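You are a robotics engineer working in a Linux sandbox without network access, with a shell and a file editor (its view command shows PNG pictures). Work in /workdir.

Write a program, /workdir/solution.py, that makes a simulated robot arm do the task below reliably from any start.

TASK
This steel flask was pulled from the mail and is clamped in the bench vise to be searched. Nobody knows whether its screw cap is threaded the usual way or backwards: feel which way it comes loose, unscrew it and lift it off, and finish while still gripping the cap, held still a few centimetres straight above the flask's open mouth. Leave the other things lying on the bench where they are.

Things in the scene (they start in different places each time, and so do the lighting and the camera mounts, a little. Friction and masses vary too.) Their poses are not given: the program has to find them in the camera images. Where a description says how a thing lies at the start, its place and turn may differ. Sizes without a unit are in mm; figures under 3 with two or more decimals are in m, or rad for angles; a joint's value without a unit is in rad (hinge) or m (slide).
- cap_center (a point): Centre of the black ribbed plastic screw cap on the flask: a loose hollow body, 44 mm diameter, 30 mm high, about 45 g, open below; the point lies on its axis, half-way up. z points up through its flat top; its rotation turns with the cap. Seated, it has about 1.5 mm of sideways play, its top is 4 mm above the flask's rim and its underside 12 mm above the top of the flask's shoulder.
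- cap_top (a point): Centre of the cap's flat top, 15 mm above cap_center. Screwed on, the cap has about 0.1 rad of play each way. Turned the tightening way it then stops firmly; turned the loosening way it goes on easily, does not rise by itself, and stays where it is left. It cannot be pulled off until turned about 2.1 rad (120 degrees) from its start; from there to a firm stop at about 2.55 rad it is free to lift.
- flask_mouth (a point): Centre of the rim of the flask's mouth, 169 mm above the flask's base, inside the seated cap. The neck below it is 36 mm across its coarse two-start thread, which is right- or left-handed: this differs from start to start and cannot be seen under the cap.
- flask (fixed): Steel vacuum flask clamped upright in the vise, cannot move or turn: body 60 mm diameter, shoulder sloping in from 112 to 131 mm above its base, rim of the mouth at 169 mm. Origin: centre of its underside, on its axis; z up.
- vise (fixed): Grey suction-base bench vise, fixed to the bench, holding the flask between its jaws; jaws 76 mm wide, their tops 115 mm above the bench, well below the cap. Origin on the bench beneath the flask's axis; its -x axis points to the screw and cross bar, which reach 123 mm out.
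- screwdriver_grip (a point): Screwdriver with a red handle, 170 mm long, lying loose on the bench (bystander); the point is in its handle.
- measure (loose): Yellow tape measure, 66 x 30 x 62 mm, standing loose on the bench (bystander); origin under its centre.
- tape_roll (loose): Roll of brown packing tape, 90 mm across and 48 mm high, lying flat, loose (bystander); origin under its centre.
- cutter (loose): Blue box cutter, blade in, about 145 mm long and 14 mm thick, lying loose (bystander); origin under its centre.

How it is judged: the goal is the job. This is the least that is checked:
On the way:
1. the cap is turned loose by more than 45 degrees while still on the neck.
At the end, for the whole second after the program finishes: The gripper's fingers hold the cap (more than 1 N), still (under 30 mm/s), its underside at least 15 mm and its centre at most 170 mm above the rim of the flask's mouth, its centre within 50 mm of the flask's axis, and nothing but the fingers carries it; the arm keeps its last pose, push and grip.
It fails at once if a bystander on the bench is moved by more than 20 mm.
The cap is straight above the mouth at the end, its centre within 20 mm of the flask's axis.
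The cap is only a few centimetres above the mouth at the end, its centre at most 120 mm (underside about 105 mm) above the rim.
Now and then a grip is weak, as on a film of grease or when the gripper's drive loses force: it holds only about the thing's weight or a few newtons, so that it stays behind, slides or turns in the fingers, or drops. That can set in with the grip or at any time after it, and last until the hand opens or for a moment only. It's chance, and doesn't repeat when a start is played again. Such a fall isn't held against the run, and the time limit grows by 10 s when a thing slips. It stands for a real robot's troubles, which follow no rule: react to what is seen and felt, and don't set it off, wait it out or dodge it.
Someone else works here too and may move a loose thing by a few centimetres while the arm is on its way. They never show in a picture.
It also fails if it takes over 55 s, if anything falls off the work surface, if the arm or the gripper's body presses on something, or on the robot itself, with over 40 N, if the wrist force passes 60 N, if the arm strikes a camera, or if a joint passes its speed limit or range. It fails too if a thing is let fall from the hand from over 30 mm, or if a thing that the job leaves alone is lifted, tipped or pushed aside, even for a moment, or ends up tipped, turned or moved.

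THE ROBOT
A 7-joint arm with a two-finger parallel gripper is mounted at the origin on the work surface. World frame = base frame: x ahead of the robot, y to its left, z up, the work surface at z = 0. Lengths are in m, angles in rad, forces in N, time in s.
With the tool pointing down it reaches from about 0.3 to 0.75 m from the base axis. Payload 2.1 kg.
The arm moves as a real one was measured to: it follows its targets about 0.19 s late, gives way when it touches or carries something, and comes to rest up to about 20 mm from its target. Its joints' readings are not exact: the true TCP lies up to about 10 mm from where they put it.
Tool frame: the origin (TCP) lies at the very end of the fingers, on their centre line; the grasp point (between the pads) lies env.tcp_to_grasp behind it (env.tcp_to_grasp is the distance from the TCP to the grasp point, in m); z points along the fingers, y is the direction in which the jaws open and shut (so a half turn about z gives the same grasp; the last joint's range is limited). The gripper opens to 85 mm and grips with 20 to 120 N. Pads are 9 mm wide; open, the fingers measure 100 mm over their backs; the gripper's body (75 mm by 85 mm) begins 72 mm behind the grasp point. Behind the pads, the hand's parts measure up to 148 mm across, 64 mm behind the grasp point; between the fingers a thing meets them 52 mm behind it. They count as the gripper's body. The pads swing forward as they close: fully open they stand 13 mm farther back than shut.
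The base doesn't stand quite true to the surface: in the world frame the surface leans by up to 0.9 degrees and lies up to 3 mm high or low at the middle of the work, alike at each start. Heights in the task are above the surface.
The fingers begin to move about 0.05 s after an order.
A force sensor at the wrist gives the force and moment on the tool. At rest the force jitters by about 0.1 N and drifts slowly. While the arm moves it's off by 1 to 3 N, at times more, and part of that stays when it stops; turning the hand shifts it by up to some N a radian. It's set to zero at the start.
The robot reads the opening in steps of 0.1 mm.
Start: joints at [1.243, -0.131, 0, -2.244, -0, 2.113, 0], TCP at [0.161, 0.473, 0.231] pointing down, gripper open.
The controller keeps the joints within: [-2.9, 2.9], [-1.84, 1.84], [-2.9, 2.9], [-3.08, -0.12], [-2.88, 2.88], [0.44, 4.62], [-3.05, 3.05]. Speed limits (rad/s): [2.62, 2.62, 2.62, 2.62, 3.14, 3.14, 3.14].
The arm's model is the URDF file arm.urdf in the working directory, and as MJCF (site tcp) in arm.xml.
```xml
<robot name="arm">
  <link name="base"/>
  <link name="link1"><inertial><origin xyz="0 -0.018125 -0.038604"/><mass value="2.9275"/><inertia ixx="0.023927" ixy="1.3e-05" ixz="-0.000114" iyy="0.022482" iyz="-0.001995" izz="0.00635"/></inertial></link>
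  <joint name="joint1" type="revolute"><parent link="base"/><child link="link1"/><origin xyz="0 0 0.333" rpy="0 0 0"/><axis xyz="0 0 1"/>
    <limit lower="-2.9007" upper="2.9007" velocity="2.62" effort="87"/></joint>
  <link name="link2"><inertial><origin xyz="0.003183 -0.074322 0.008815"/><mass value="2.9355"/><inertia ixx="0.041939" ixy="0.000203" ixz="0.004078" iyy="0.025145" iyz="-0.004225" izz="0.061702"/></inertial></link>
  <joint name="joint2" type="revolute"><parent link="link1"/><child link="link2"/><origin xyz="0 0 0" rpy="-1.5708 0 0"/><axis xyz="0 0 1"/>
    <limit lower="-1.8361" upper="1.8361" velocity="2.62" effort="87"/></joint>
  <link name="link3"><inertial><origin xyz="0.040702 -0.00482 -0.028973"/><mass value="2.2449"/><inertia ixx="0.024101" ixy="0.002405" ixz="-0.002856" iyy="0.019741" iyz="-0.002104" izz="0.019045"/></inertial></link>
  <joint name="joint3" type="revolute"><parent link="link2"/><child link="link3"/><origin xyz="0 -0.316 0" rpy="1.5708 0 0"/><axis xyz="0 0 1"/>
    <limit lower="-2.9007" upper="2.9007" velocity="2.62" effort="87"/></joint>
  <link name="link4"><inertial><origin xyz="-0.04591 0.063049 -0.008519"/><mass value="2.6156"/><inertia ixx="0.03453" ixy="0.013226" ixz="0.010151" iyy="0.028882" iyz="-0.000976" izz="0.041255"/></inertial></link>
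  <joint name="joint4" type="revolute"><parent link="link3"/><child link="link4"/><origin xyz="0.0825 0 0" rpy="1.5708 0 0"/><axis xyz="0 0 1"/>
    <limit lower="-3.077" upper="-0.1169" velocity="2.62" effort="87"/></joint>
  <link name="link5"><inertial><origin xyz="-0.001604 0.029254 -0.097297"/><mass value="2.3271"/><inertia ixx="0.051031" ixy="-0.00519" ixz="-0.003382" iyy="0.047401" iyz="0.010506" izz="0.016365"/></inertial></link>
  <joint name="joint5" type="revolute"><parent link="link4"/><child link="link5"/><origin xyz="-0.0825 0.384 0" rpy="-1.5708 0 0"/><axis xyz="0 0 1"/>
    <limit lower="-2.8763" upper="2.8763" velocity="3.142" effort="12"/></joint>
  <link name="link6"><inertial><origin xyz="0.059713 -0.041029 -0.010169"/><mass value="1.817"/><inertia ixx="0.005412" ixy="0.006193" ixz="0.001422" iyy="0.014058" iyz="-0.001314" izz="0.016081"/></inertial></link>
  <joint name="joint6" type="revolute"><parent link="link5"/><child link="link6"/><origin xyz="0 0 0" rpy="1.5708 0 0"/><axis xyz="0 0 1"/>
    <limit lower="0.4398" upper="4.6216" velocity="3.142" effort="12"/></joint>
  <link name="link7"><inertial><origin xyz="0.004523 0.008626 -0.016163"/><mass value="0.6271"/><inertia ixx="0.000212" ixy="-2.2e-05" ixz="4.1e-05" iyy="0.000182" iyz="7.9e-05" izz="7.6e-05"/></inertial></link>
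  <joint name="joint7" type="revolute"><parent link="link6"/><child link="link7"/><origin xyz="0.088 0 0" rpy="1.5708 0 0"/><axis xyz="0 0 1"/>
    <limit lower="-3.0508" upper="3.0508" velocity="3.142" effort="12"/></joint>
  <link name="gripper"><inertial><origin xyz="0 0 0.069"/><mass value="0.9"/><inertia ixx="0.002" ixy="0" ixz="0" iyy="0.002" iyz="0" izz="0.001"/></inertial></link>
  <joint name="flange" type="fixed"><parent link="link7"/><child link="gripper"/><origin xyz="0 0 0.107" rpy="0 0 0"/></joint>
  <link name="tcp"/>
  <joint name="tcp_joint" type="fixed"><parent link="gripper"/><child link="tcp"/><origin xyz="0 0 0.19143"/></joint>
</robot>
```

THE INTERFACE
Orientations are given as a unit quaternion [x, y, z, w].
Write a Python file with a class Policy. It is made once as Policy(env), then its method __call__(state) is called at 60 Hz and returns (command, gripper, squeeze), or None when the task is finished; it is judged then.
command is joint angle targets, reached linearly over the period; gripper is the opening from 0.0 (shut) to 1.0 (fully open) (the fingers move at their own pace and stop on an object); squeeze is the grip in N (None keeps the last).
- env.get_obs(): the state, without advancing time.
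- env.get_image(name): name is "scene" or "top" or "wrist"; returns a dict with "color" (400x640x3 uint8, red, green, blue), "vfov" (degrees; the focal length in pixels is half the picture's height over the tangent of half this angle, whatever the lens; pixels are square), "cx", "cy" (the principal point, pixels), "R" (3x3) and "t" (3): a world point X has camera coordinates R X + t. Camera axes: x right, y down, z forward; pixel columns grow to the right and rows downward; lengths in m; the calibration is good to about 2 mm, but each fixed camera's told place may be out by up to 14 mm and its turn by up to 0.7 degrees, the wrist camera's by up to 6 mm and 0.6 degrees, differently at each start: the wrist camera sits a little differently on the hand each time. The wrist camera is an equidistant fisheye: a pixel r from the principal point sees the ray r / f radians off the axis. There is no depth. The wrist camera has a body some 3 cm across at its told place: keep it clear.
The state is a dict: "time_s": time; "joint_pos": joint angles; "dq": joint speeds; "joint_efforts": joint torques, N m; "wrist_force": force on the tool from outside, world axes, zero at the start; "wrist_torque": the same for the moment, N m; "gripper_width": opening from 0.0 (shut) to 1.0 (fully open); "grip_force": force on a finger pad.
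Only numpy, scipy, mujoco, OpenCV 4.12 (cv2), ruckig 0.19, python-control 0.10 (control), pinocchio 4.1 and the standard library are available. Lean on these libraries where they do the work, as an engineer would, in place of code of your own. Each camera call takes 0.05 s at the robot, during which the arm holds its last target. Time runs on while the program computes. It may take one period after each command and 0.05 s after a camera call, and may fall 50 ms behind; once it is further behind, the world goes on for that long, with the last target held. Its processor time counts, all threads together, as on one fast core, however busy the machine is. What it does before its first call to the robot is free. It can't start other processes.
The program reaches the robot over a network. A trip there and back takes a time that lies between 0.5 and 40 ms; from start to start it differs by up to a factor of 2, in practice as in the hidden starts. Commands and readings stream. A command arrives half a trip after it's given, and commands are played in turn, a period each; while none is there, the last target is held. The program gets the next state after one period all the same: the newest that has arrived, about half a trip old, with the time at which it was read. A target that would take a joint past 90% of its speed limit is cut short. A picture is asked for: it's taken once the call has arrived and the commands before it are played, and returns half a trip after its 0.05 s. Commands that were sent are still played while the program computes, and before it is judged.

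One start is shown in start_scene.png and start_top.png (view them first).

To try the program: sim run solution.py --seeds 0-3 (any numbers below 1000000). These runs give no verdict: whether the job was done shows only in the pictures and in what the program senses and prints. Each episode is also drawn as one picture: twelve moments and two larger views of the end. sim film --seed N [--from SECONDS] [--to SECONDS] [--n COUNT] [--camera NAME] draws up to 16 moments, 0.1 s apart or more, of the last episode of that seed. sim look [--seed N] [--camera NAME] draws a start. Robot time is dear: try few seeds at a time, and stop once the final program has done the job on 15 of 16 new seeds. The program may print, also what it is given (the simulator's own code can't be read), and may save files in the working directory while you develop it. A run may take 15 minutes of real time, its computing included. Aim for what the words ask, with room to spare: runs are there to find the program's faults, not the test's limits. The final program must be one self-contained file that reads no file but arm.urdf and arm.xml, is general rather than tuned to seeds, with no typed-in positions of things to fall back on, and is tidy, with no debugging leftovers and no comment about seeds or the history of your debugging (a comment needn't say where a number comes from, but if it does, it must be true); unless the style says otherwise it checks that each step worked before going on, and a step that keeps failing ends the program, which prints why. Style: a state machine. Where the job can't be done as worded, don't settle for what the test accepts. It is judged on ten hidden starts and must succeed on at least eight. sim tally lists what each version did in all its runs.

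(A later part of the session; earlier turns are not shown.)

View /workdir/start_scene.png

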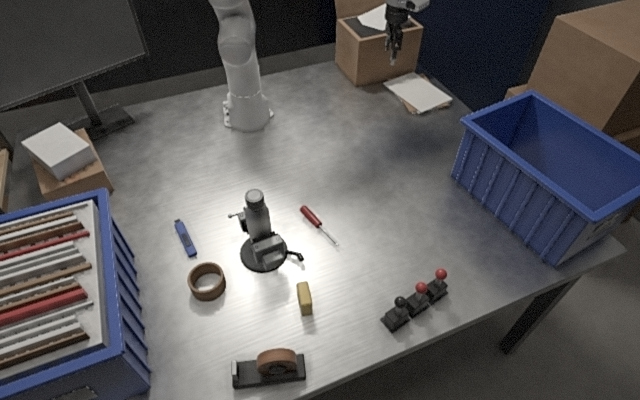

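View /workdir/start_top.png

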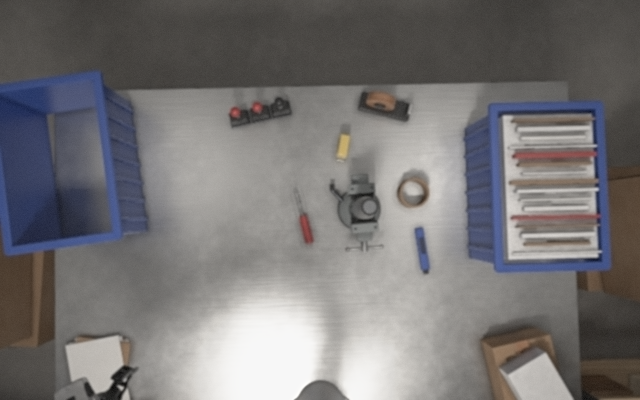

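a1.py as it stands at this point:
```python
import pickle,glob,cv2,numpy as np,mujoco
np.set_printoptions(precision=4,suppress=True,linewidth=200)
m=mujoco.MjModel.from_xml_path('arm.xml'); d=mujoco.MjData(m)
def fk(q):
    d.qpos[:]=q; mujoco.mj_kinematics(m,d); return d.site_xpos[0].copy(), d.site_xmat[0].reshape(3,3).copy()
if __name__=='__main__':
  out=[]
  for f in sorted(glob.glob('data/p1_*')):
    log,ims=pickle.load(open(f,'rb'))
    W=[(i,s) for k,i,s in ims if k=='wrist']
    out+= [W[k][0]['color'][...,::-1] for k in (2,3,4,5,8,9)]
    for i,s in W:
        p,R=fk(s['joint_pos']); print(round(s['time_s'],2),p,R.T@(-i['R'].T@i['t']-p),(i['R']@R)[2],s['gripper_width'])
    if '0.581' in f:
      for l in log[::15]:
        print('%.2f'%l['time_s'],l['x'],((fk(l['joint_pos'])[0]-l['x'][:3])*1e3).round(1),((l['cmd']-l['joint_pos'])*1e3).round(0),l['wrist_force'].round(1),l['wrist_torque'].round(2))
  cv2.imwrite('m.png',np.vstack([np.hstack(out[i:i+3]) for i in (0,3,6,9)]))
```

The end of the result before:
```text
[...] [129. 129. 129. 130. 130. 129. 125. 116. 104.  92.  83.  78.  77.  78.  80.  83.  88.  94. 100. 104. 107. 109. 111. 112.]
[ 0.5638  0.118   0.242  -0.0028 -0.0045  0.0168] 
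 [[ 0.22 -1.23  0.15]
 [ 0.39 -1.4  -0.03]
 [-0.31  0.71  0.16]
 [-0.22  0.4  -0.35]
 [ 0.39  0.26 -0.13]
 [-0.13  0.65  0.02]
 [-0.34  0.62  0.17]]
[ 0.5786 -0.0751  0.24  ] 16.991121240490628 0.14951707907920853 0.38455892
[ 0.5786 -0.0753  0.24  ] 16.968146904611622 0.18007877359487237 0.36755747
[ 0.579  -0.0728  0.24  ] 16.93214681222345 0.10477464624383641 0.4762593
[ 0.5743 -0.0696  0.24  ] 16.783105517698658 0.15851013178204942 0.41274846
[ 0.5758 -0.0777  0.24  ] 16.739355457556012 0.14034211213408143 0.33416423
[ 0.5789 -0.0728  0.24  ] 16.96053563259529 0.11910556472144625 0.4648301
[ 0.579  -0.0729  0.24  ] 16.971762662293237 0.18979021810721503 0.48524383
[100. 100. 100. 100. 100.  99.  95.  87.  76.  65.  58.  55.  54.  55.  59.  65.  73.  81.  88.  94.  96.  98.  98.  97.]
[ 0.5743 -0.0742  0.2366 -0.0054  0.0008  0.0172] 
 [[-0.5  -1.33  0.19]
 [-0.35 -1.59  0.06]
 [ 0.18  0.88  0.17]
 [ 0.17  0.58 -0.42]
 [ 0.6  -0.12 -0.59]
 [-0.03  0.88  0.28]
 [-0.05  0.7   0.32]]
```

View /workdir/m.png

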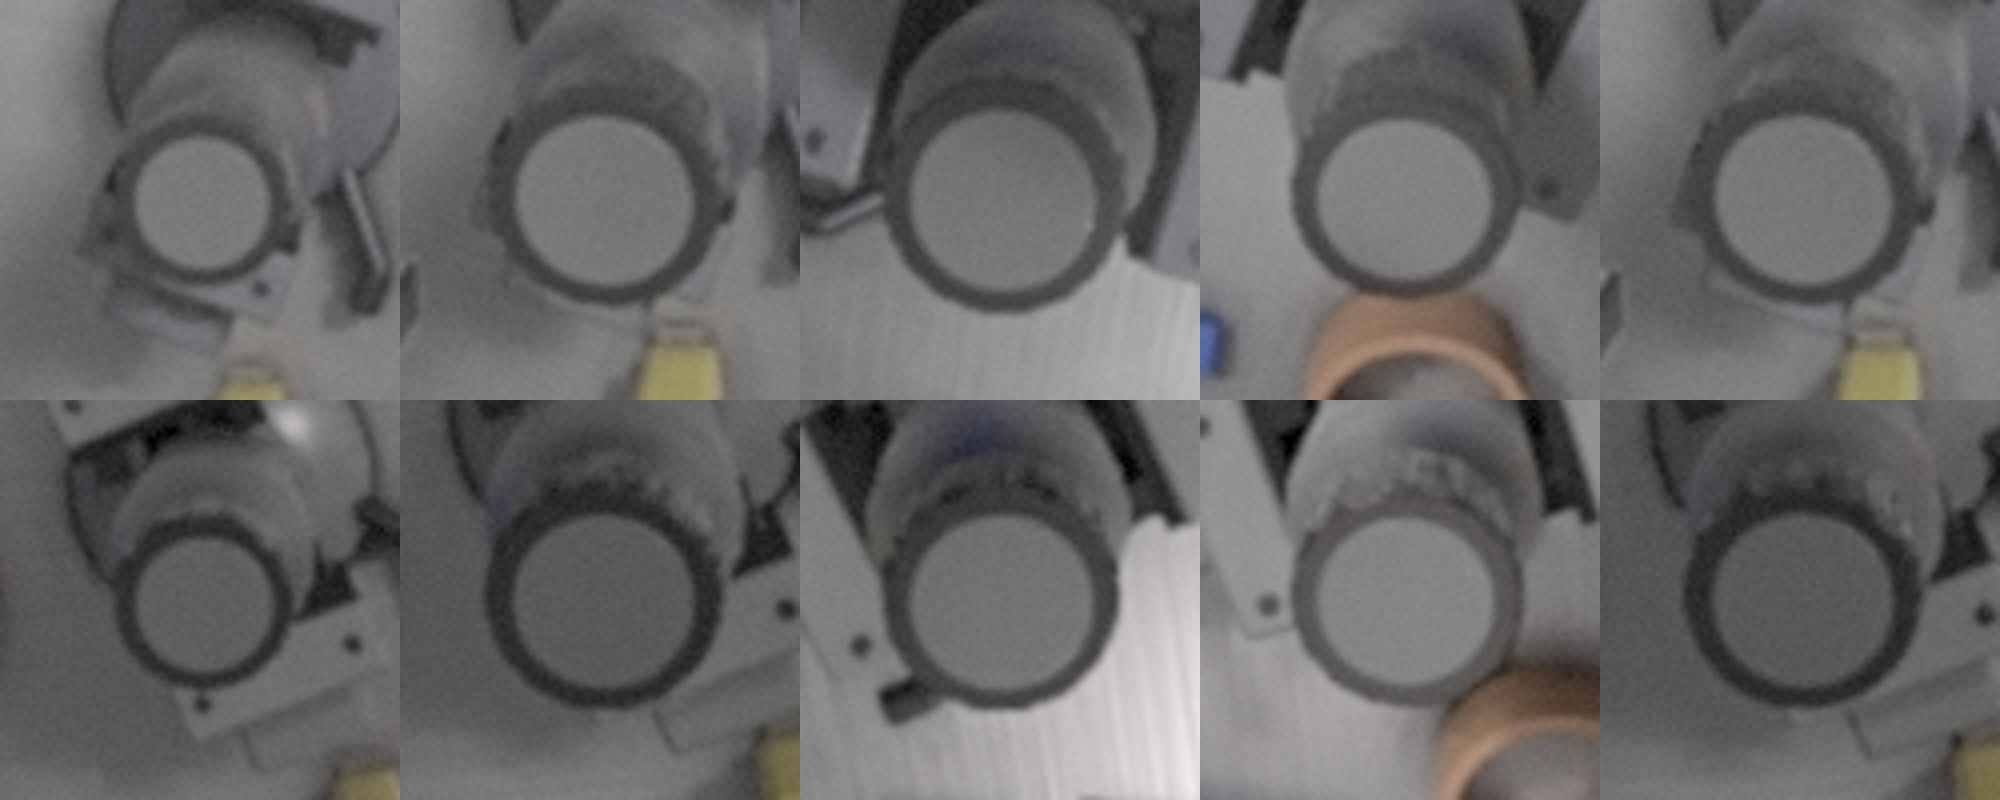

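```bash
cd /workdir; cat > solution.py <<'E'
"""Unscrew the cap of a clamped flask, whichever hand its thread has, and hold it above the mouth.

A state machine. Each state is a generator that yields once per control period and returns the
next state:

    locate -> approach -> calibrate -> straddle -> grip -> turn -> tug -> lift -> check
                                          ^                 |  ^    |      |       |
                                          |                 |  +----+      |       |
                                          +---- regrip <----+--------------+-------+

The cap is recognised by the light disc set into its dark top. Which way it loosens is felt from
the firm stops at both ends of its travel and from whether it follows a gentle pull.
"""
from collections import Counter, deque, namedtuple

import cv2
import mujoco
import numpy as np
from ruckig import InputParameter, OutputParameter, Result, Ruckig
from scipy.ndimage import map_coordinates, maximum_filter
from scipy.optimize import least_squares

DT = 1 / 60
UP = np.array([0.0, 0.0, 1.0])

# Robot
REACH = (0.30, 0.75)
STROKE = 0.085              # full opening of the fingers
LAG_TICKS = 13              # the arm follows this many periods late
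TRIM_GAIN = 2.5             # 1/s, integral action against joint friction and sag
TRIM_LIMIT = 0.08           # rad
TWIST_LIMIT = 2.92          # rad of the last joint, either way
FORCE_LIMIT = 25.0          # N, ends any move

# Cap and flask
CAP_DIAMETER = 0.044
CAP_OVERLAP = 0.026         # how far the seated cap reaches down over the neck
DISC_RADIUS = 0.017         # the light disc in the cap's top
RIM_RADIUS = 0.020          # middle of the dark rim around that disc
TOP_HEIGHTS = (0.173, 0.288)  # cap top, for a flask base anywhere from the bench to the jaw tops
TIGHT_TRAVEL = 0.45         # rad; a fresh cap that stops within this is being tightened

# Handling
HIGH_HOVER = 0.11           # TCP above the cap's top while its height is only roughly known
LOW_HOVER = 0.03
GRASP_DEPTH = 0.026         # TCP below the cap's top
SQUEEZE = 60.0
STOP_TORQUE = 0.45          # N m, a firm stop
BACK_OFF = 0.2              # rad from the far stop to the middle of the range where it lifts
TUG_FORCE = 12.0            # N, the thread still holds
FINAL_GAP = 0.035           # cap's underside above the rim at the end
MAX_VISITS = 6              # to any one state

Sighting = namedtuple("Sighting", "point tcp axes")


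class Failure(Exception):
    """A step cannot be completed; the message says why."""


# ---------------------------------------------------------------------------------- vision

def circle(count):
    """Unit vectors spread evenly round the horizontal plane."""
    angle = np.linspace(0, 2 * np.pi, count, endpoint=False)
    return np.stack([np.cos(angle), np.sin(angle), np.zeros(count)], axis=-1)


def level_grid(centre, half_width, step):
    """A square, horizontal grid of points, of shape (n, n, 3)."""
    x, y = np.meshgrid(*[np.arange(-half_width, half_width + step / 2, step)] * 2)
    return centre + np.stack([x, y, np.zeros_like(x)], axis=-1)


class View:
    """One picture, as log brightness that can be sampled at world points."""

    def __init__(self, env, name):
        image = env.get_image(name)
        self.fisheye = name == "wrist"
        self.rotation, self.shift = np.asarray(image["R"]), np.asarray(image["t"])
        self.origin = -self.rotation.T @ self.shift
        self.centre = image["cx"], image["cy"]
        self.focal = image["color"].shape[0] / 2 / np.tan(np.radians(image["vfov"]) / 2)
        grey = cv2.cvtColor(image["color"], cv2.COLOR_RGB2GRAY).astype(np.float32)
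        self.brightness = cv2.GaussianBlur(np.log(grey + 10), (0, 0), 0.8 if self.fisheye else 0.5)

    def sample(self, points):
        x, y, z = np.moveaxis(points @ self.rotation.T + self.shift, -1, 0)
        off_axis = np.maximum(np.hypot(x, y), 1e-9)
        scale = self.focal * (np.arctan2(off_axis, z) / off_axis if self.fisheye else 1 / z)
        pixels = [self.centre[1] + scale * y, self.centre[0] + scale * x]
        return map_coordinates(self.brightness, pixels, order=1, mode="nearest")

    def disc_score(self, points):
        """How much each point looks like the middle of an evenly light disc in a dark rim."""
        points, spokes = points[..., None, :], circle(16)
        contrast = (self.sample(points + 0.8 * DISC_RADIUS * spokes)
                    - self.sample(points + RIM_RADIUS * spokes))
        return contrast.mean(axis=-1) - contrast.std(axis=-1)

    def best_disc(self, points):
        points = points.reshape(-1, 3)
        score = self.disc_score(points)
        return points[score.argmax()], score.max()

    def at_height(self, point, height):
        """Where the ray through a point meets a given height."""
        ray = point - self.origin
        return self.origin + ray * (height - self.origin[2]) / ray[2]


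def triangulate(origins, points):
    """The point nearest to the rays from each origin through its point."""
    rays = [(p - o) / np.linalg.norm(p - o) for o, p in zip(origins, points)]
    across = [np.eye(3) - np.outer(ray, ray) for ray in rays]
    return np.linalg.solve(sum(across), sum(a @ o for a, o in zip(across, origins)))


def cap_candidates(top, scene):
    """Places within reach where both fixed cameras see a cap's top, likeliest first."""
    grid = level_grid(np.mean(TOP_HEIGHTS) * UP, REACH[1], 0.003)
    radius = np.hypot(grid[..., 0], grid[..., 1])
    reachable = (radius > REACH[0]) & (radius < REACH[1]) & (grid[..., 0] > 0)
    score = np.zeros(radius.shape)
    score[reachable] = top.disc_score(grid[reachable])
    peaks = (score == maximum_filter(score, 9)) & (score > 0.03)
    found = []
    for k in np.argsort(-score[peaks])[:5]:
        from_top = grid[peaks][k]
        near_ray = [level_grid(top.at_height(from_top, z), 0.024, 0.002)
                    for z in np.linspace(*TOP_HEIGHTS, 6)]
        from_scene, scene_score = scene.best_disc(np.array(near_ray))
        if scene_score > 0.03:
            point = triangulate([top.origin, scene.origin], [from_top, from_scene])
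            found.append((score[peaks][k] * scene_score, point))
    return [point for _, point in sorted(found, key=lambda item: -item[0])]


def measure_disc(view, guess, half_width):
    """Centre of the cap's top near a guess, ranged by the disc's size; None if it isn't there."""
    layers = [level_grid(view.at_height(guess, guess[2] + dz), half_width, 0.002)
              for dz in (-0.02, 0.0, 0.02)]
    centre, score = view.best_disc(np.array(layers))
    if score < 0.05:
        return None
    spokes, radii = circle(48), np.arange(0.013, 0.021, 0.0001)
    for _ in range(2):
        profiles = view.sample(centre + spokes[:, None] * radii[:, None])
        edge = (centre + spokes * radii[np.gradient(profiles, axis=1).argmin(axis=1), None])[:, :2]
        fit = least_squares(lambda p: np.linalg.norm(edge - p[:2], axis=1) - p[2],
                            [*centre[:2], DISC_RADIUS], loss="soft_l1", f_scale=3e-4, x_scale=1e-3)
        ray = np.array([*fit.x[:2], centre[2]]) - view.origin
        centre = view.origin + ray * DISC_RADIUS / fit.x[2]
    return centre if np.median(np.abs(fit.fun)) < 6e-4 else None


def fit_mount(sightings):
    """The cap's place and the wrist camera's sideways error, from sightings at several twists."""
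    rows = np.vstack([np.hstack([np.eye(3), -s.axes[:, :2]]) for s in sightings])
    seen = np.concatenate([s.point for s in sightings])
    solution = np.linalg.lstsq(rows, seen, rcond=None)[0]
    misfit = np.abs(rows @ solution - seen).reshape(-1, 3)[:, :2].max()
    return solution[:3], np.append(solution[3:], 0.0), misfit


# ---------------------------------------------------------------------------------- motion

class Arm:
    """Holds the tool pointing down at a reference pose [x, y, z, angle of the last joint]."""

    def __init__(self, joints):
        self.model = mujoco.MjModel.from_xml_path("arm.xml")
        self.data = mujoco.MjData(self.model)
        self.site = self.model.site("tcp").id
        self.pose = np.append(self.forward(joints)[0], joints[6])
        self.joints = np.array(joints)
        self.history = deque([self.joints] * LAG_TICKS, LAG_TICKS)
        self.trim = np.zeros(7)
        self.trimming = True

    def forward(self, joints):
        self.data.qpos[:] = joints
        mujoco.mj_kinematics(self.model, self.data)
        site = self.data.site(self.site)
        return site.xpos.copy(), site.xmat.reshape(3, 3).copy()

    def inverse(self, pose):
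        """Joints for a pose, with the whole arm in one vertical plane."""
        shoulder, elbow = self.joints[[1, 3]]

        def joints():
            return np.array([np.arctan2(pose[1], pose[0]), shoulder, 0, elbow, 0,
                             shoulder - elbow, pose[3]])

        jacobian = np.zeros((3, 7))
        for _ in range(3):
            error = pose[:3] - self.forward(joints())[0]
            mujoco.mj_comPos(self.model, self.data)
            mujoco.mj_jacSite(self.model, self.data, jacobian, None, self.site)
            planar = jacobian[:, [1, 3]] + np.outer(jacobian[:, 5], [1, -1])
            shoulder, elbow = [shoulder, elbow] + np.linalg.lstsq(planar, error, rcond=None)[0]
        return joints()

    def command(self, measured):
        self.joints = self.inverse(self.pose)
        self.history.append(self.joints)
        if self.trimming:
            error = np.clip(self.history[0] - measured, -0.02, 0.02)
            self.trim[:6] += TRIM_GAIN * DT * error[:6]
            self.trim = np.clip(self.trim, -TRIM_LIMIT, TRIM_LIMIT)
        return self.joints + self.trim


def trajectory(start, goal, speed, spin):
    """Jerk-limited poses from rest to rest, one per period."""
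    generator, request, output = Ruckig(4, DT), InputParameter(4), OutputParameter(4)
    request.current_position, request.target_position = list(start), list(goal)
    request.max_velocity = [speed] * 3 + [spin]
    request.max_acceleration = [0.8] * 3 + [5.0]
    request.max_jerk = [5.0] * 3 + [40.0]
    result = Result.Working
    while result == Result.Working:
        result = generator.update(request, output)
        output.pass_to_input(request)
        yield np.array(output.new_position)


# ---------------------------------------------------------------------------------- the task

class Policy:
    def __init__(self, env):
        self.env = env
        self.state = env.get_obs()
        self.arm = Arm(self.state["joint_pos"])
        self.wrenches = deque(maxlen=3)
        self.opening = 1.0
        self.candidates = []
        self.cap = None             # centre of the cap's top, as last seen
        self.seat = None            # the same point while the cap is seated
        self.mount = np.zeros(3)    # wrist camera's offset from its told place, in tool axes
        self.way = -1               # sign of the last joint's turn; the usual loosening way first
        self.fresh = True           # the cap has not been turned yet
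        self.freed = False          # the cap has followed a pull
        self.machine = self.run()

    def __call__(self, state):
        self.state = state
        self.wrenches.append(np.concatenate([state["wrist_force"], state["wrist_torque"]]))
        try:
            next(self.machine)
        except StopIteration:
            return None
        return self.arm.command(state["joint_pos"]), self.opening, SQUEEZE

    def run(self):
        visits, step = Counter(), self.locate
        try:
            while step is not None:
                visits[step] += 1
                if visits[step] > MAX_VISITS:
                    raise Failure(f"'{step.__name__}' was tried {MAX_VISITS} times without success")
                step = yield from step()
        except Failure as reason:
            self.say(f"giving up: {reason}")

    # ---- senses

    def say(self, message):
        print(f"{self.state['time_s']:5.1f} s  {message}")

    @property
    def tcp(self):
        return self.arm.forward(self.state["joint_pos"])[0]

    @property
    def twist(self):
        return self.state["joint_pos"][6]

    @property
    def force(self):
        return np.mean(self.wrenches, axis=0)[:3]

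    @property
    def axial_torque(self):
        """Moment on the tool about its own axis, signed like the last joint."""
        return np.mean(self.wrenches, axis=0)[3:] @ self.arm.forward(self.state["joint_pos"])[1][:, 2]

    def holding(self):
        """The fingers stand a cap's width apart and press on it properly."""
        width = self.state["gripper_width"] * STROKE
        return abs(width - CAP_DIAMETER) < 0.006 and self.state["grip_force"] > 0.3 * SQUEEZE

    def sight(self, guess, half_width=0.02):
        """Look for the cap's top with the wrist camera; returns a Sighting or None."""
        for _ in range(2):
            tcp, axes = self.arm.forward(self.state["joint_pos"])
            point = measure_disc(View(self.env, "wrist"), guess - axes @ self.mount, half_width)
            yield
            if point is not None:
                return Sighting(point + axes @ self.mount, tcp, axes)
        return None

    # ---- moves

    def wait(self, seconds):
        for _ in range(round(seconds / DT)):
            yield

    def move(self, position=None, twist=None, speed=0.1, spin=1.8, until=None, dwell=0.0):
        """Move, then dwell. Stops short where the arm is, and returns True, if until() holds."""
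        goal = self.arm.pose.copy()
        if position is not None:
            goal[:3] = position
        if twist is not None:
            goal[3] = twist
        rest = self.force
        for pose in [*trajectory(self.arm.pose, goal, speed, spin), *[goal] * round(dwell / DT)]:
            self.arm.pose = pose
            yield
            blocked = np.linalg.norm(self.force - rest) > FORCE_LIMIT
            if blocked or (until is not None and until()):
                if position is not None:
                    self.arm.pose = np.append(self.tcp, pose[3])
                if twist is not None:
                    self.arm.pose[3] = self.twist
                if blocked:
                    yield
                    raise Failure("the hand ran into something")
                return True
        return False

    def settle(self, tolerance=0.003, timeout=1.5):
        """Wait until the arm rests near its reference."""
        yield from self.wait(0.3)
        for _ in range(round(timeout / DT)):
            near = np.linalg.norm(self.tcp - self.arm.pose[:3]) < tolerance
            if near and np.abs(self.state["dq"]).max() < 0.03:
                return
            yield

    # ---- states

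    def locate(self):
        """Find the cap roughly with the fixed cameras."""
        self.candidates = cap_candidates(View(self.env, "top"), View(self.env, "scene"))
        yield
        if not self.candidates:
            self.say("no cap seen by the fixed cameras")
            return self.locate
        return self.approach

    def approach(self):
        """Go well above the likeliest place, and confirm the cap with the wrist camera."""
        guess = self.candidates.pop(0)
        height = max(guess[2] + HIGH_HOVER, TOP_HEIGHTS[1] + LOW_HOVER)
        yield from self.move([*self.arm.pose[:2], height], speed=0.3)
        yield from self.move([*guess[:2], height], twist=1.2, speed=0.35)
        yield from self.settle(0.01)
        seen = yield from self.sight(guess, 0.05)
        if seen is None:
            self.say(f"no cap near {guess.round(3)}")
            return self.approach if self.candidates else self.locate
        self.cap = seen.point
        return self.calibrate

    def calibrate(self):
        """View the cap from three twists: the camera's mounting error turns with the hand."""
        self.mount, sightings = np.zeros(3), []
        for twist in (1.2, -1.2, 0.0):
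            yield from self.move(self.cap + LOW_HOVER * UP, twist, speed=0.15)
            yield from self.settle(0.006)
            sightings.append((yield from self.sight(self.cap)))
        if any(seen is None for seen in sightings):
            self.say("lost sight of the cap")
            return self.calibrate
        self.cap, self.mount, misfit = fit_mount(sightings)
        if misfit > 0.002:
            self.say(f"the views of the cap disagree by {misfit * 1e3:.1f} mm")
            return self.calibrate
        self.seat = self.cap
        self.say(f"cap top at {self.cap.round(4)}, camera off by {(self.mount[:2] * 1e3).round(1)} mm")
        return self.straddle

    def straddle(self):
        """Lower the open fingers round the cap and centre them on it by sight."""
        rest = self.force
        touched = yield from self.move(self.cap - GRASP_DEPTH * UP, speed=0.07, dwell=0.2,
                                       until=lambda: np.linalg.norm(self.force - rest) > 10.0)
        if touched:
            self.say("touched something on the way down")
            return self.search
        for _ in range(4):
            yield from self.settle(0.001, timeout=0.8)
            seen = yield from self.sight(self.cap)
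            if seen is None:
                self.say("the cap is not between the fingers")
                return self.search
            self.cap = seen.point
            error = self.cap - GRASP_DEPTH * UP - seen.tcp
            if np.linalg.norm(error[:2]) < 0.0012 and abs(error[2]) < 0.003:
                break
            yield from self.move(self.cap - GRASP_DEPTH * UP)
        if np.linalg.norm(error) > 0.004:
            self.say(f"still {np.linalg.norm(error) * 1e3:.1f} mm off the cap")
            return self.straddle
        if self.fresh:
            self.seat = self.cap
        return self.grip

    def grip(self):
        """Close on the cap. While on the neck, the arm is left free to give way."""
        self.arm.trimming, self.opening = False, 0.0
        for _ in range(round(1.5 / DT)):
            yield
            if self.holding():
                break
        yield from self.wait(0.3)
        if not self.holding():
            self.say("no firm grip on the cap")
            return self.regrip
        return self.tug if self.freed else self.turn

    def turn(self):
        """Turn to a firm stop. One met at once on a fresh cap means the other way loosens it."""
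        start, rest, fresh = self.twist, self.axial_torque, self.fresh
        self.fresh = False

        def resisted():
            return self.way * (rest - self.axial_torque) > STOP_TORQUE or not self.holding()

        first = np.clip(start + self.way * TIGHT_TRAVEL, -TWIST_LIMIT, TWIST_LIMIT)
        stopped = yield from self.move(twist=first, spin=0.4, until=resisted)
        if not stopped:
            stopped = yield from self.move(twist=self.way * TWIST_LIMIT, spin=0.7, until=resisted,
                                           dwell=0.3)
        travel = abs(self.twist - start)
        if not (stopped and self.holding()):
            self.say(f"no stop felt in {travel:.2f} rad: the cap slips in the fingers")
            return self.regrip
        self.say(f"firm stop after {travel:.2f} rad {'clockwise' if self.way > 0 else 'anticlockwise'}")
        if fresh and travel < TIGHT_TRAVEL:
            self.way = -self.way
            yield from self.wait(0.25)
            return self.turn
        yield from self.move(twist=self.twist - self.way * BACK_OFF, spin=0.7, dwell=0.3)
        return self.tug

    def tug(self):
        """Pull gently until the cap clears the neck. If it holds, that stop was the tight one."""
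        start, rest = self.arm.pose[:3].copy(), self.force
        self.arm.trimming = True
        stopped = yield from self.move(
            start + (CAP_OVERLAP + 0.004) * UP, speed=0.03, dwell=0.2,
            until=lambda: rest[2] - self.force[2] > TUG_FORCE or not self.holding())
        if not self.holding():
            self.say("the grip gave way during the pull")
            return self.regrip
        if stopped:
            self.say("the cap does not follow the pull: turning the other way")
            yield from self.move(start, dwell=0.4)
            self.arm.trimming, self.freed, self.way = False, False, -self.way
            return self.turn
        self.freed = True
        return self.lift

    def lift(self):
        """Raise the cap to its final place above the mouth."""
        goal = self.seat + (CAP_OVERLAP + FINAL_GAP - GRASP_DEPTH) * UP
        slipped = yield from self.move(goal, speed=0.06, until=lambda: not self.holding())
        if slipped:
            self.say("the grip gave way during the lift")
            return self.regrip
        yield from self.settle()
        return self.check

    def check(self):
        """Confirm by sight and feel that the cap is held, still, above the mouth."""
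        first = yield from self.sight(self.tcp + GRASP_DEPTH * UP)
        yield from self.wait(0.3)
        second = yield from self.sight(self.tcp + GRASP_DEPTH * UP)
        if first is None or second is None or not self.holding():
            self.say("the cap is not in the fingers")
            return self.regrip
        offset = second.point - self.seat
        gap, aside = offset[2] - CAP_OVERLAP, np.linalg.norm(offset[:2])
        creep = np.linalg.norm(second.point - first.point)
        if creep > 0.002 or gap < FINAL_GAP - 0.01 or aside > 0.008:
            self.say("the cap has moved in the fingers")
            return self.regrip
        self.say(f"done: cap held {gap * 1e3:.0f} mm above the rim, {aside * 1e3:.1f} mm off the axis")
        return None

    def regrip(self):
        """Let go and wind the wrist back for a new grip."""
        self.opening, self.arm.trimming = 1.0, True
        yield from self.wait(0.6)
        return self.search

    def search(self):
        """Back off above the flask and find the cap again."""
        yield from self.move(self.seat + LOW_HOVER * UP, twist=0.0)
        yield from self.settle()
        seen = yield from self.sight(self.seat)
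        if seen is None:
            raise Failure("the cap is no longer on the flask")
        self.cap = seen.point
        return self.straddle
E
cat > dev.py <<'E'
import pickle, numpy as np
_ns={}
exec(compile(open('/workdir/solution.py').read(),'solution.py','exec'),_ns)
class Env:
    def __init__(s,e,ims): s.e=e; s.ims=ims; s.t=0; s.tcp_to_grasp=e.tcp_to_grasp
    def get_obs(s): return s.e.get_obs()
    def get_image(s,n):
        i=s.e.get_image(n); s.ims.append((n,i,s.t)); return i
class Policy(_ns['Policy']):
    def __init__(s,env):
        s.log=[]; s.ims=[]; super().__init__(Env(env,s.ims))
    def inject(s,st,r): return r
    def __call__(s,st):
        s.env.t=st['time_s']
        r=super().__call__(st)
        if r is None:
            c=s.first if hasattr(s,'first') else np.zeros(3)
            n=f'/workdir/data/r_{c[0]*1e3:.0f}_{c[1]*1e3:.0f}.pkl'; pickle.dump((s.log,s.ims),open(n,'wb')); print(n); return None
        if s.seat is not None and not hasattr(s,'first'): s.first=s.seat
        s.stage=s.machine.gi_yieldfrom.__name__ if s.machine.gi_yieldfrom else ''
        r=s.inject(st,r)
        s.log.append(dict(st,x=s.arm.pose.copy(),cmd=r[0],op=r[1],stage=s.stage,tcp=s.tcp))
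        return r
E
cat > pl.py <<'E'
import sys,pickle,numpy as np,matplotlib; matplotlib.use('Agg'); import matplotlib.pyplot as P
fs=sys.argv[1:]; fig,A=P.subplots(6,len(fs),figsize=(9*len(fs),13),squeeze=False,sharex='col')
for j,f in enumerate(fs):
    L,_=pickle.load(open(f,'rb')); k=[i for i,l in enumerate(L) if l['stage']=='straddle'][0]; L=L[k:]
    g=lambda k:np.array([l[k] for l in L]); t=g('time_s'); a=A[:,j]
    a[0].plot(t,g('wrist_force')); a[1].plot(t,g('wrist_torque')); a[2].plot(t,g('joint_pos')[:,6],t,g('x')[:,3])
    a[3].plot(t,np.clip((g('tcp')-g('x')[:,:3])*1e3,-10,10)); a[4].plot(t,g('grip_force'),t,g('gripper_width')*85); a[5].plot(t,g('tcp')[:,2])
    for i in range(1,len(L)):
        if L[i]['stage']!=L[i-1]['stage']:
            for x in a: x.axvline(t[i],c='k',lw=.5)
            a[5].text(t[i],a[5].get_ylim()[1],L[i]['stage'],rotation=90,va='top')
    for x,n in zip(a,'F T q7 err grip z'.split()): x.set_ylabel(n); x.grid()
    a[0].set_title(f)
P.tight_layout(); P.savefig('m.png',dpi=100)
E
sim run dev.py --seeds 0-2
```

```text
seed 0: ran (29.32 s, 0.29 s of it while the program computed)
  peaks (forces smoothed over 0.04 s; joint_speed as a share of its limit): {'wrist_N': 22.97, 'joint_speed': 0.58}
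  printed:
      9.6 s  cap top at [ 0.5746 -0.073   0.2381], camera off by [-4.6  1.4] mm
     13.9 s  firm stop after 0.10 rad anticlockwise
     14.6 s  firm stop after 0.04 rad clockwise
     16.3 s  the cap does not follow the pull: turning the other way
     17.2 s  firm stop after 0.01 rad anticlockwise
     18.8 s  the cap does not follow the pull: turning the other way
     24.9 s  no stop felt in 2.93 rad: the cap slips in the fingers
     28.0 s  giving up: the cap is no longer on the flask
    /workdir/data/r_575_-73.pkl
seed 1: ran (29.22 s, 0.34 s of it while the program computed)
  peaks (forces smoothed over 0.04 s; joint_speed as a share of its limit): {'wrist_N': 22.33, 'joint_speed': 0.58}
  printed:
      9.3 s  cap top at [0.5632 0.1184 0.239 ], camera off by [-3.6 -4.2] mm
     13.7 s  firm stop after 0.15 rad anticlockwise
     14.3 s  firm stop after 0.04 rad clockwise
     16.1 s  the cap does not follow the pull: turning the other way
     17.1 s  firm stop after 0.01 rad anticlockwise
     18.6 s  the cap does not follow the pull: turning the other way
     24.8 s  no stop felt in 2.98 rad: the cap slips in the fingers
     27.9 s  giving up: the cap is no longer on the flask
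    /workdir/data/r_563_118.pkl
seed 2: ran (28.33 s, 0.18 s of it while the program computed)
  peaks (forces smoothed over 0.04 s; joint_speed as a share of its limit): {'wrist_N': 25.12, 'joint_speed': 0.57}
  printed:
      9.3 s  cap top at [ 0.5336 -0.0645  0.2369], camera off by [-5.2  1. ] mm
     13.0 s  firm stop after 0.08 rad anticlockwise
     13.7 s  firm stop after 0.05 rad clockwise
     15.4 s  the cap does not follow the pull: turning the other way
     16.3 s  firm stop after 0.01 rad anticlockwise
     17.9 s  the cap does not follow the pull: turning the other way
     23.9 s  no stop felt in 2.90 rad: the cap slips in the fingers
     27.0 s  giving up: the cap is no longer on the flask
    /workdir/data/r_534_-64.pkl
seed 0 drawn, picture: /workdir/pics/film_9_0.png
seed 1 drawn, picture: /workdir/pics/film_9_1.png
seed 2 drawn, picture: /workdir/pics/film_9_2.png
3 run
```

```bash
cd /workdir; python pl.py data/r_575_-73.pkl data/r_563_118.pkl
```

View /workdir/m.png

View /workdir/pics/film_9_0.png

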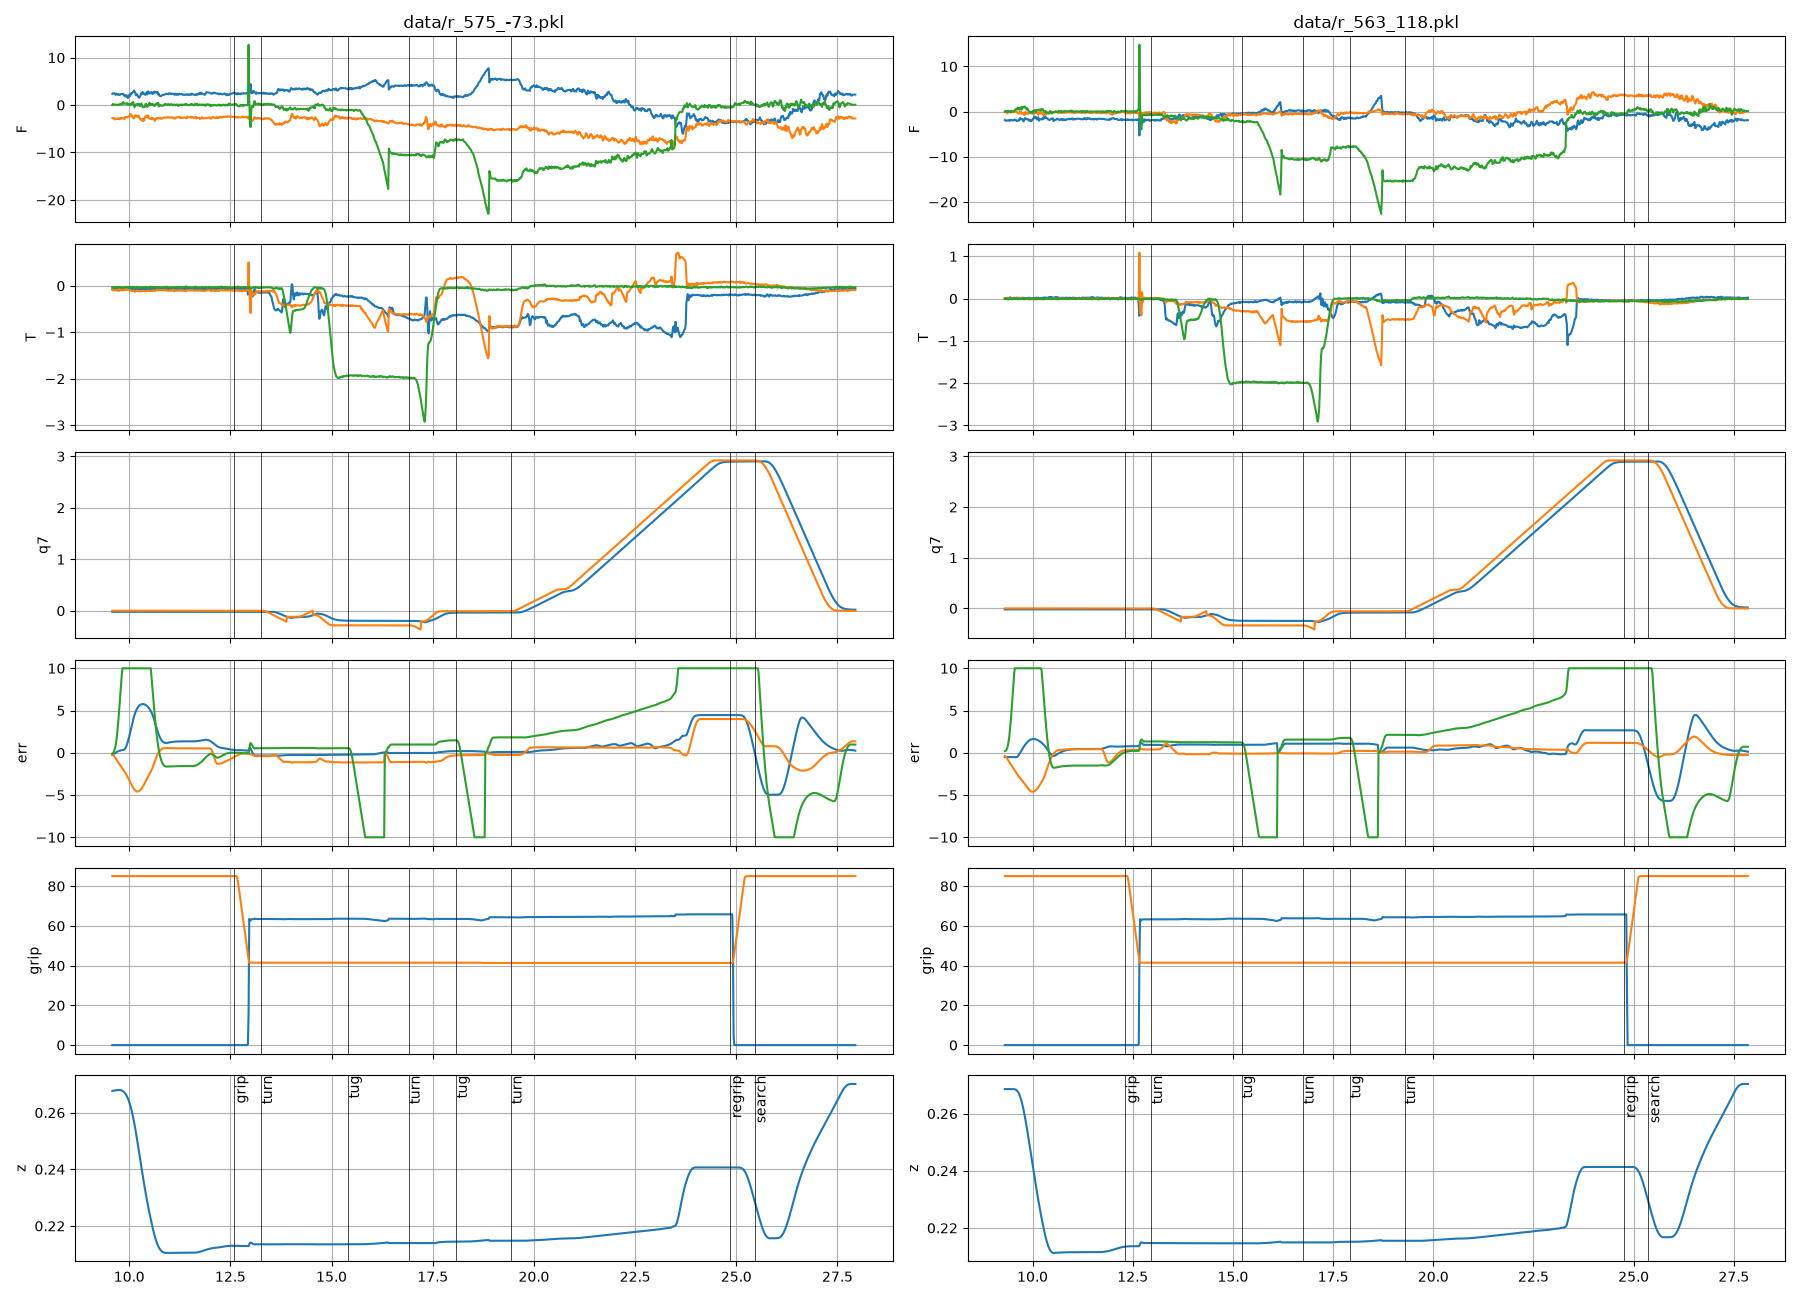

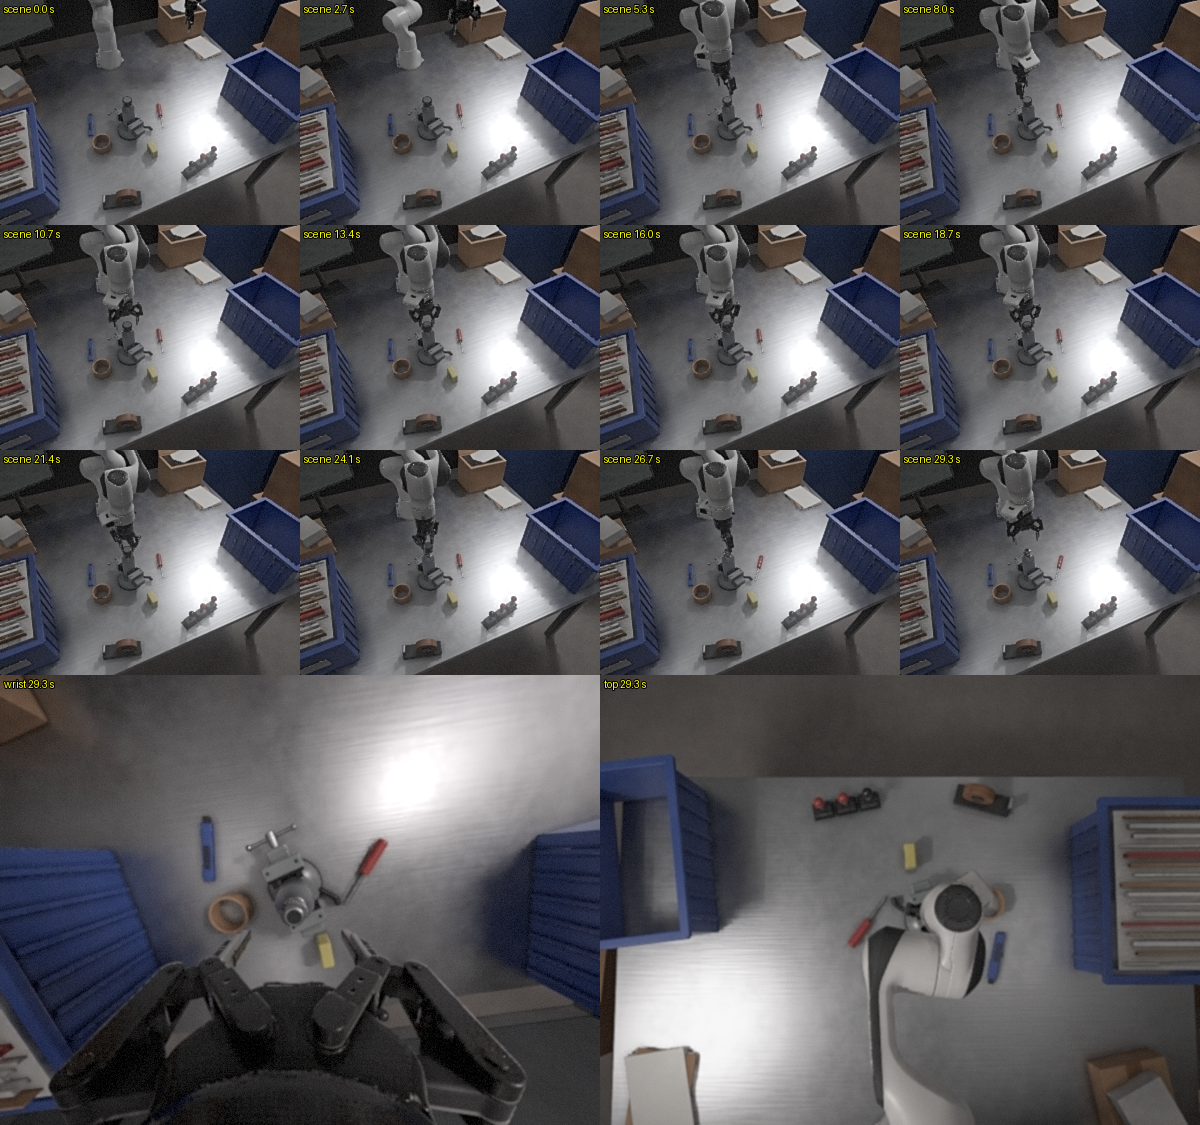

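```bash
cd /workdir; cat > a3.py <<'E'
from a1 import *
log,_=pickle.load(open('data/p1_0.581_-0.064.pkl','rb'))
L2,_=pickle.load(open('data/r_563_118.pkl','rb'))
for L in (log,[l for l in L2 if l['time_s']<12]):
  g=lambda k:np.array([l[k] for l in L]); t=g('time_s'); q=g('joint_pos'); dq=g('dq'); c=g('cmd'); tau=g('joint_efforts')
  G=[];JJ=[]
  for a in q:
    d.qpos[:]=a; d.qvel[:]=0; mujoco.mj_forward(m,d); G.append(d.qfrc_bias.copy())
  G=np.array(G)
  for j in (0,1,3,5,6):
    best=[]
    for dl in np.arange(0,.2,.01):
        e=np.interp(t-dl,t,c[:,j])-q[:,j]; mv=abs(dq[:,j])>.03
        A=np.stack([dq[:,j],np.gradient(dq[:,j],t),np.sign(dq[:,j]),0*t+1],1)[mv]
        x=np.linalg.lstsq(A,e[mv],rcond=None)[0]; best.append((np.std(A@x-e[mv]).round(4),dl,x))
    print(j,min(best,key=lambda b:b[0]), best[4])
E
python a3.py; cat > a4.py <<'E'
import sys,pickle,numpy as np,solution as S
np.set_printoptions(precision=1,suppress=True)
class E:
    def __init__(s,i): s.i=i
    def get_image(s,n): return s.i
for f in sys.argv[1:]:
    L,ims=pickle.load(open(f,'rb')); print(f); x=[l for l in L if l['stage']=='grip'][0]['tcp']+[0,0,.026]
    print('fixed',np.array(S.cap_candidates(S.View(E(ims[0][1]),'top'),S.View(E(ims[1][1]),'scene')))*1e3)
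    for n,i,t in ims[2:]:
        l=min(L,key=lambda l:abs(l['time_s']-t)); p=S.measure_disc(S.View(E(i),n),x,.03)
        print('%.1f'%t,l['stage'],l['tcp']*1e3,round(l['joint_pos'][6],2),None if p is None else p*1e3)
E
python a4.py data/r_*
```

```text
0 (np.float64(0.002), np.float64(0.12), array([0.0792, 0.0035, 0.0078, 0.0009])) (np.float64(0.0035), np.float64(0.04), array([ 0.1563,  0.0123,  0.0073, -0.0003]))
1 (np.float64(0.0108), np.float64(0.18), array([ 0.1048,  0.004 ,  0.0043, -0.0163])) (np.float64(0.0119), np.float64(0.04), array([ 0.1905,  0.025 ,  0.017 , -0.0086]))
3 (np.float64(0.0107), np.float64(0.13), array([ 0.1249,  0.002 ,  0.016 , -0.005 ])) (np.float64(0.0118), np.float64(0.04), array([ 0.2019,  0.0153,  0.0174, -0.0038]))
5 (np.float64(0.0073), np.float64(0.09), array([ 0.1135,  0.0063,  0.0229, -0.0048])) (np.float64(0.0076), np.float64(0.04), array([ 0.1538,  0.0116,  0.0234, -0.0043]))
6 (np.float64(0.0004), np.float64(0.09), array([0.1151, 0.0017, 0.0185, 0.0034])) (np.float64(0.0019), np.float64(0.04), array([0.1623, 0.0084, 0.0208, 0.0037]))
0 (np.float64(0.004), np.float64(0.12), array([ 0.0662,  0.0013,  0.0048, -0.0048])) (np.float64(0.0051), np.float64(0.04), array([ 0.1431,  0.0094,  0.0052, -0.0052]))
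1 (np.float64(0.0103), np.float64(0.19), array([ 0.1032,  0.0021,  0.0026, -0.0223])) (np.float64(0.0134), np.float64(0.04), array([ 0.214 ,  0.0237,  0.0048, -0.0201]))
3 (np.float64(0.0109), np.float64(0.09), array([ 0.1421,  0.0058,  0.0173, -0.0043])) (np.float64(0.0114), np.float64(0.04), array([ 0.1738,  0.0131,  0.02  , -0.0029]))
5 (np.float64(0.0037), np.float64(0.1), array([ 0.0966,  0.0046,  0.0237, -0.0054])) (np.float64(0.0044), np.float64(0.04), array([ 0.1405,  0.0104,  0.0248, -0.0052]))
6 (np.float64(0.0077), np.float64(0.07), array([0.1263, 0.0028, 0.0203, 0.0062])) (np.float64(0.008), np.float64(0.04), array([0.1543, 0.0069, 0.0218, 0.0056]))
data/r_534_-64.pkl
fixed [[543.7 -54.3 245.2]
 [547.1 -15.7 186. ]]
4.0 approach [547.8 -51.9 354.5] 1.18 [536.4 -71.  237.5]
5.5 calibrate [534.6 -70.7 268.3] 1.18 [536.  -69.2 237.2]
7.7 calibrate [536.1 -70.9 267.9] -1.18 [535.4 -59.3 235.8]
9.3 calibrate [536.1 -71.  267.9] -0.02 [538.5 -64.1 237.8]
11.7 straddle [534.  -64.3 209.5] -0.02 [539.3 -62.9 237. ]
26.9 search [534.  -62.8 267.5] 0.02 None
27.0 search [534.  -62.8 267.5] 0.01 None
data/r_563_118.pkl
fixed [[547.4 139.4 209. ]
 [ -8.1 561.5 222.8]]
3.6 approach [548.2 144.1 318.8] 1.18 [563.2 111.2 238.3]
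5.5 calibrate [563.1 110.7 268.9] 1.18 [561.6 113.1 238.7]
7.7 calibrate [562.4 112.2 268.6] -1.18 [567.9 121.1 239.7]
9.2 calibrate [562.6 111.1 268.6] -0.02 [567.8 115.1 238.6]
11.6 straddle [563.7 118.8 211.5] -0.02 [567.3 116.7 239.5]
12.2 straddle [563.7 120.3 213.3] -0.02 [567.4 116.7 239.7]
27.8 search [563.1 119.6 270.4] 0.02 None
27.9 search [563.1 119.6 270.4] 0.02 None
data/r_575_-73.pkl
fixed [[580.7 -66.  261.3]]
4.2 approach [584.2 -65.2 370.5] 1.18 [576.2 -79.8 238. ]
5.8 calibrate [575.1 -80.3 270.6] 1.18 [577.2 -77.3 237.4]
8.0 calibrate [574.8 -78.1 266.8] -1.18 [575.9 -68.3 238. ]
9.5 calibrate [575.8 -80.  267.5] -0.02 [579.1 -72.2 239.1]
11.9 straddle [576.2 -72.5 211.7] -0.02 [579.7 -70.3 238.9]
12.5 straddle [575.3 -71.8 213. ] -0.02 [579.5 -70.3 239.2]
27.9 search [575.1 -69.8 270.1] 0.02 None
27.9 search [575.1 -69.8 270.1] 0.02 None
```

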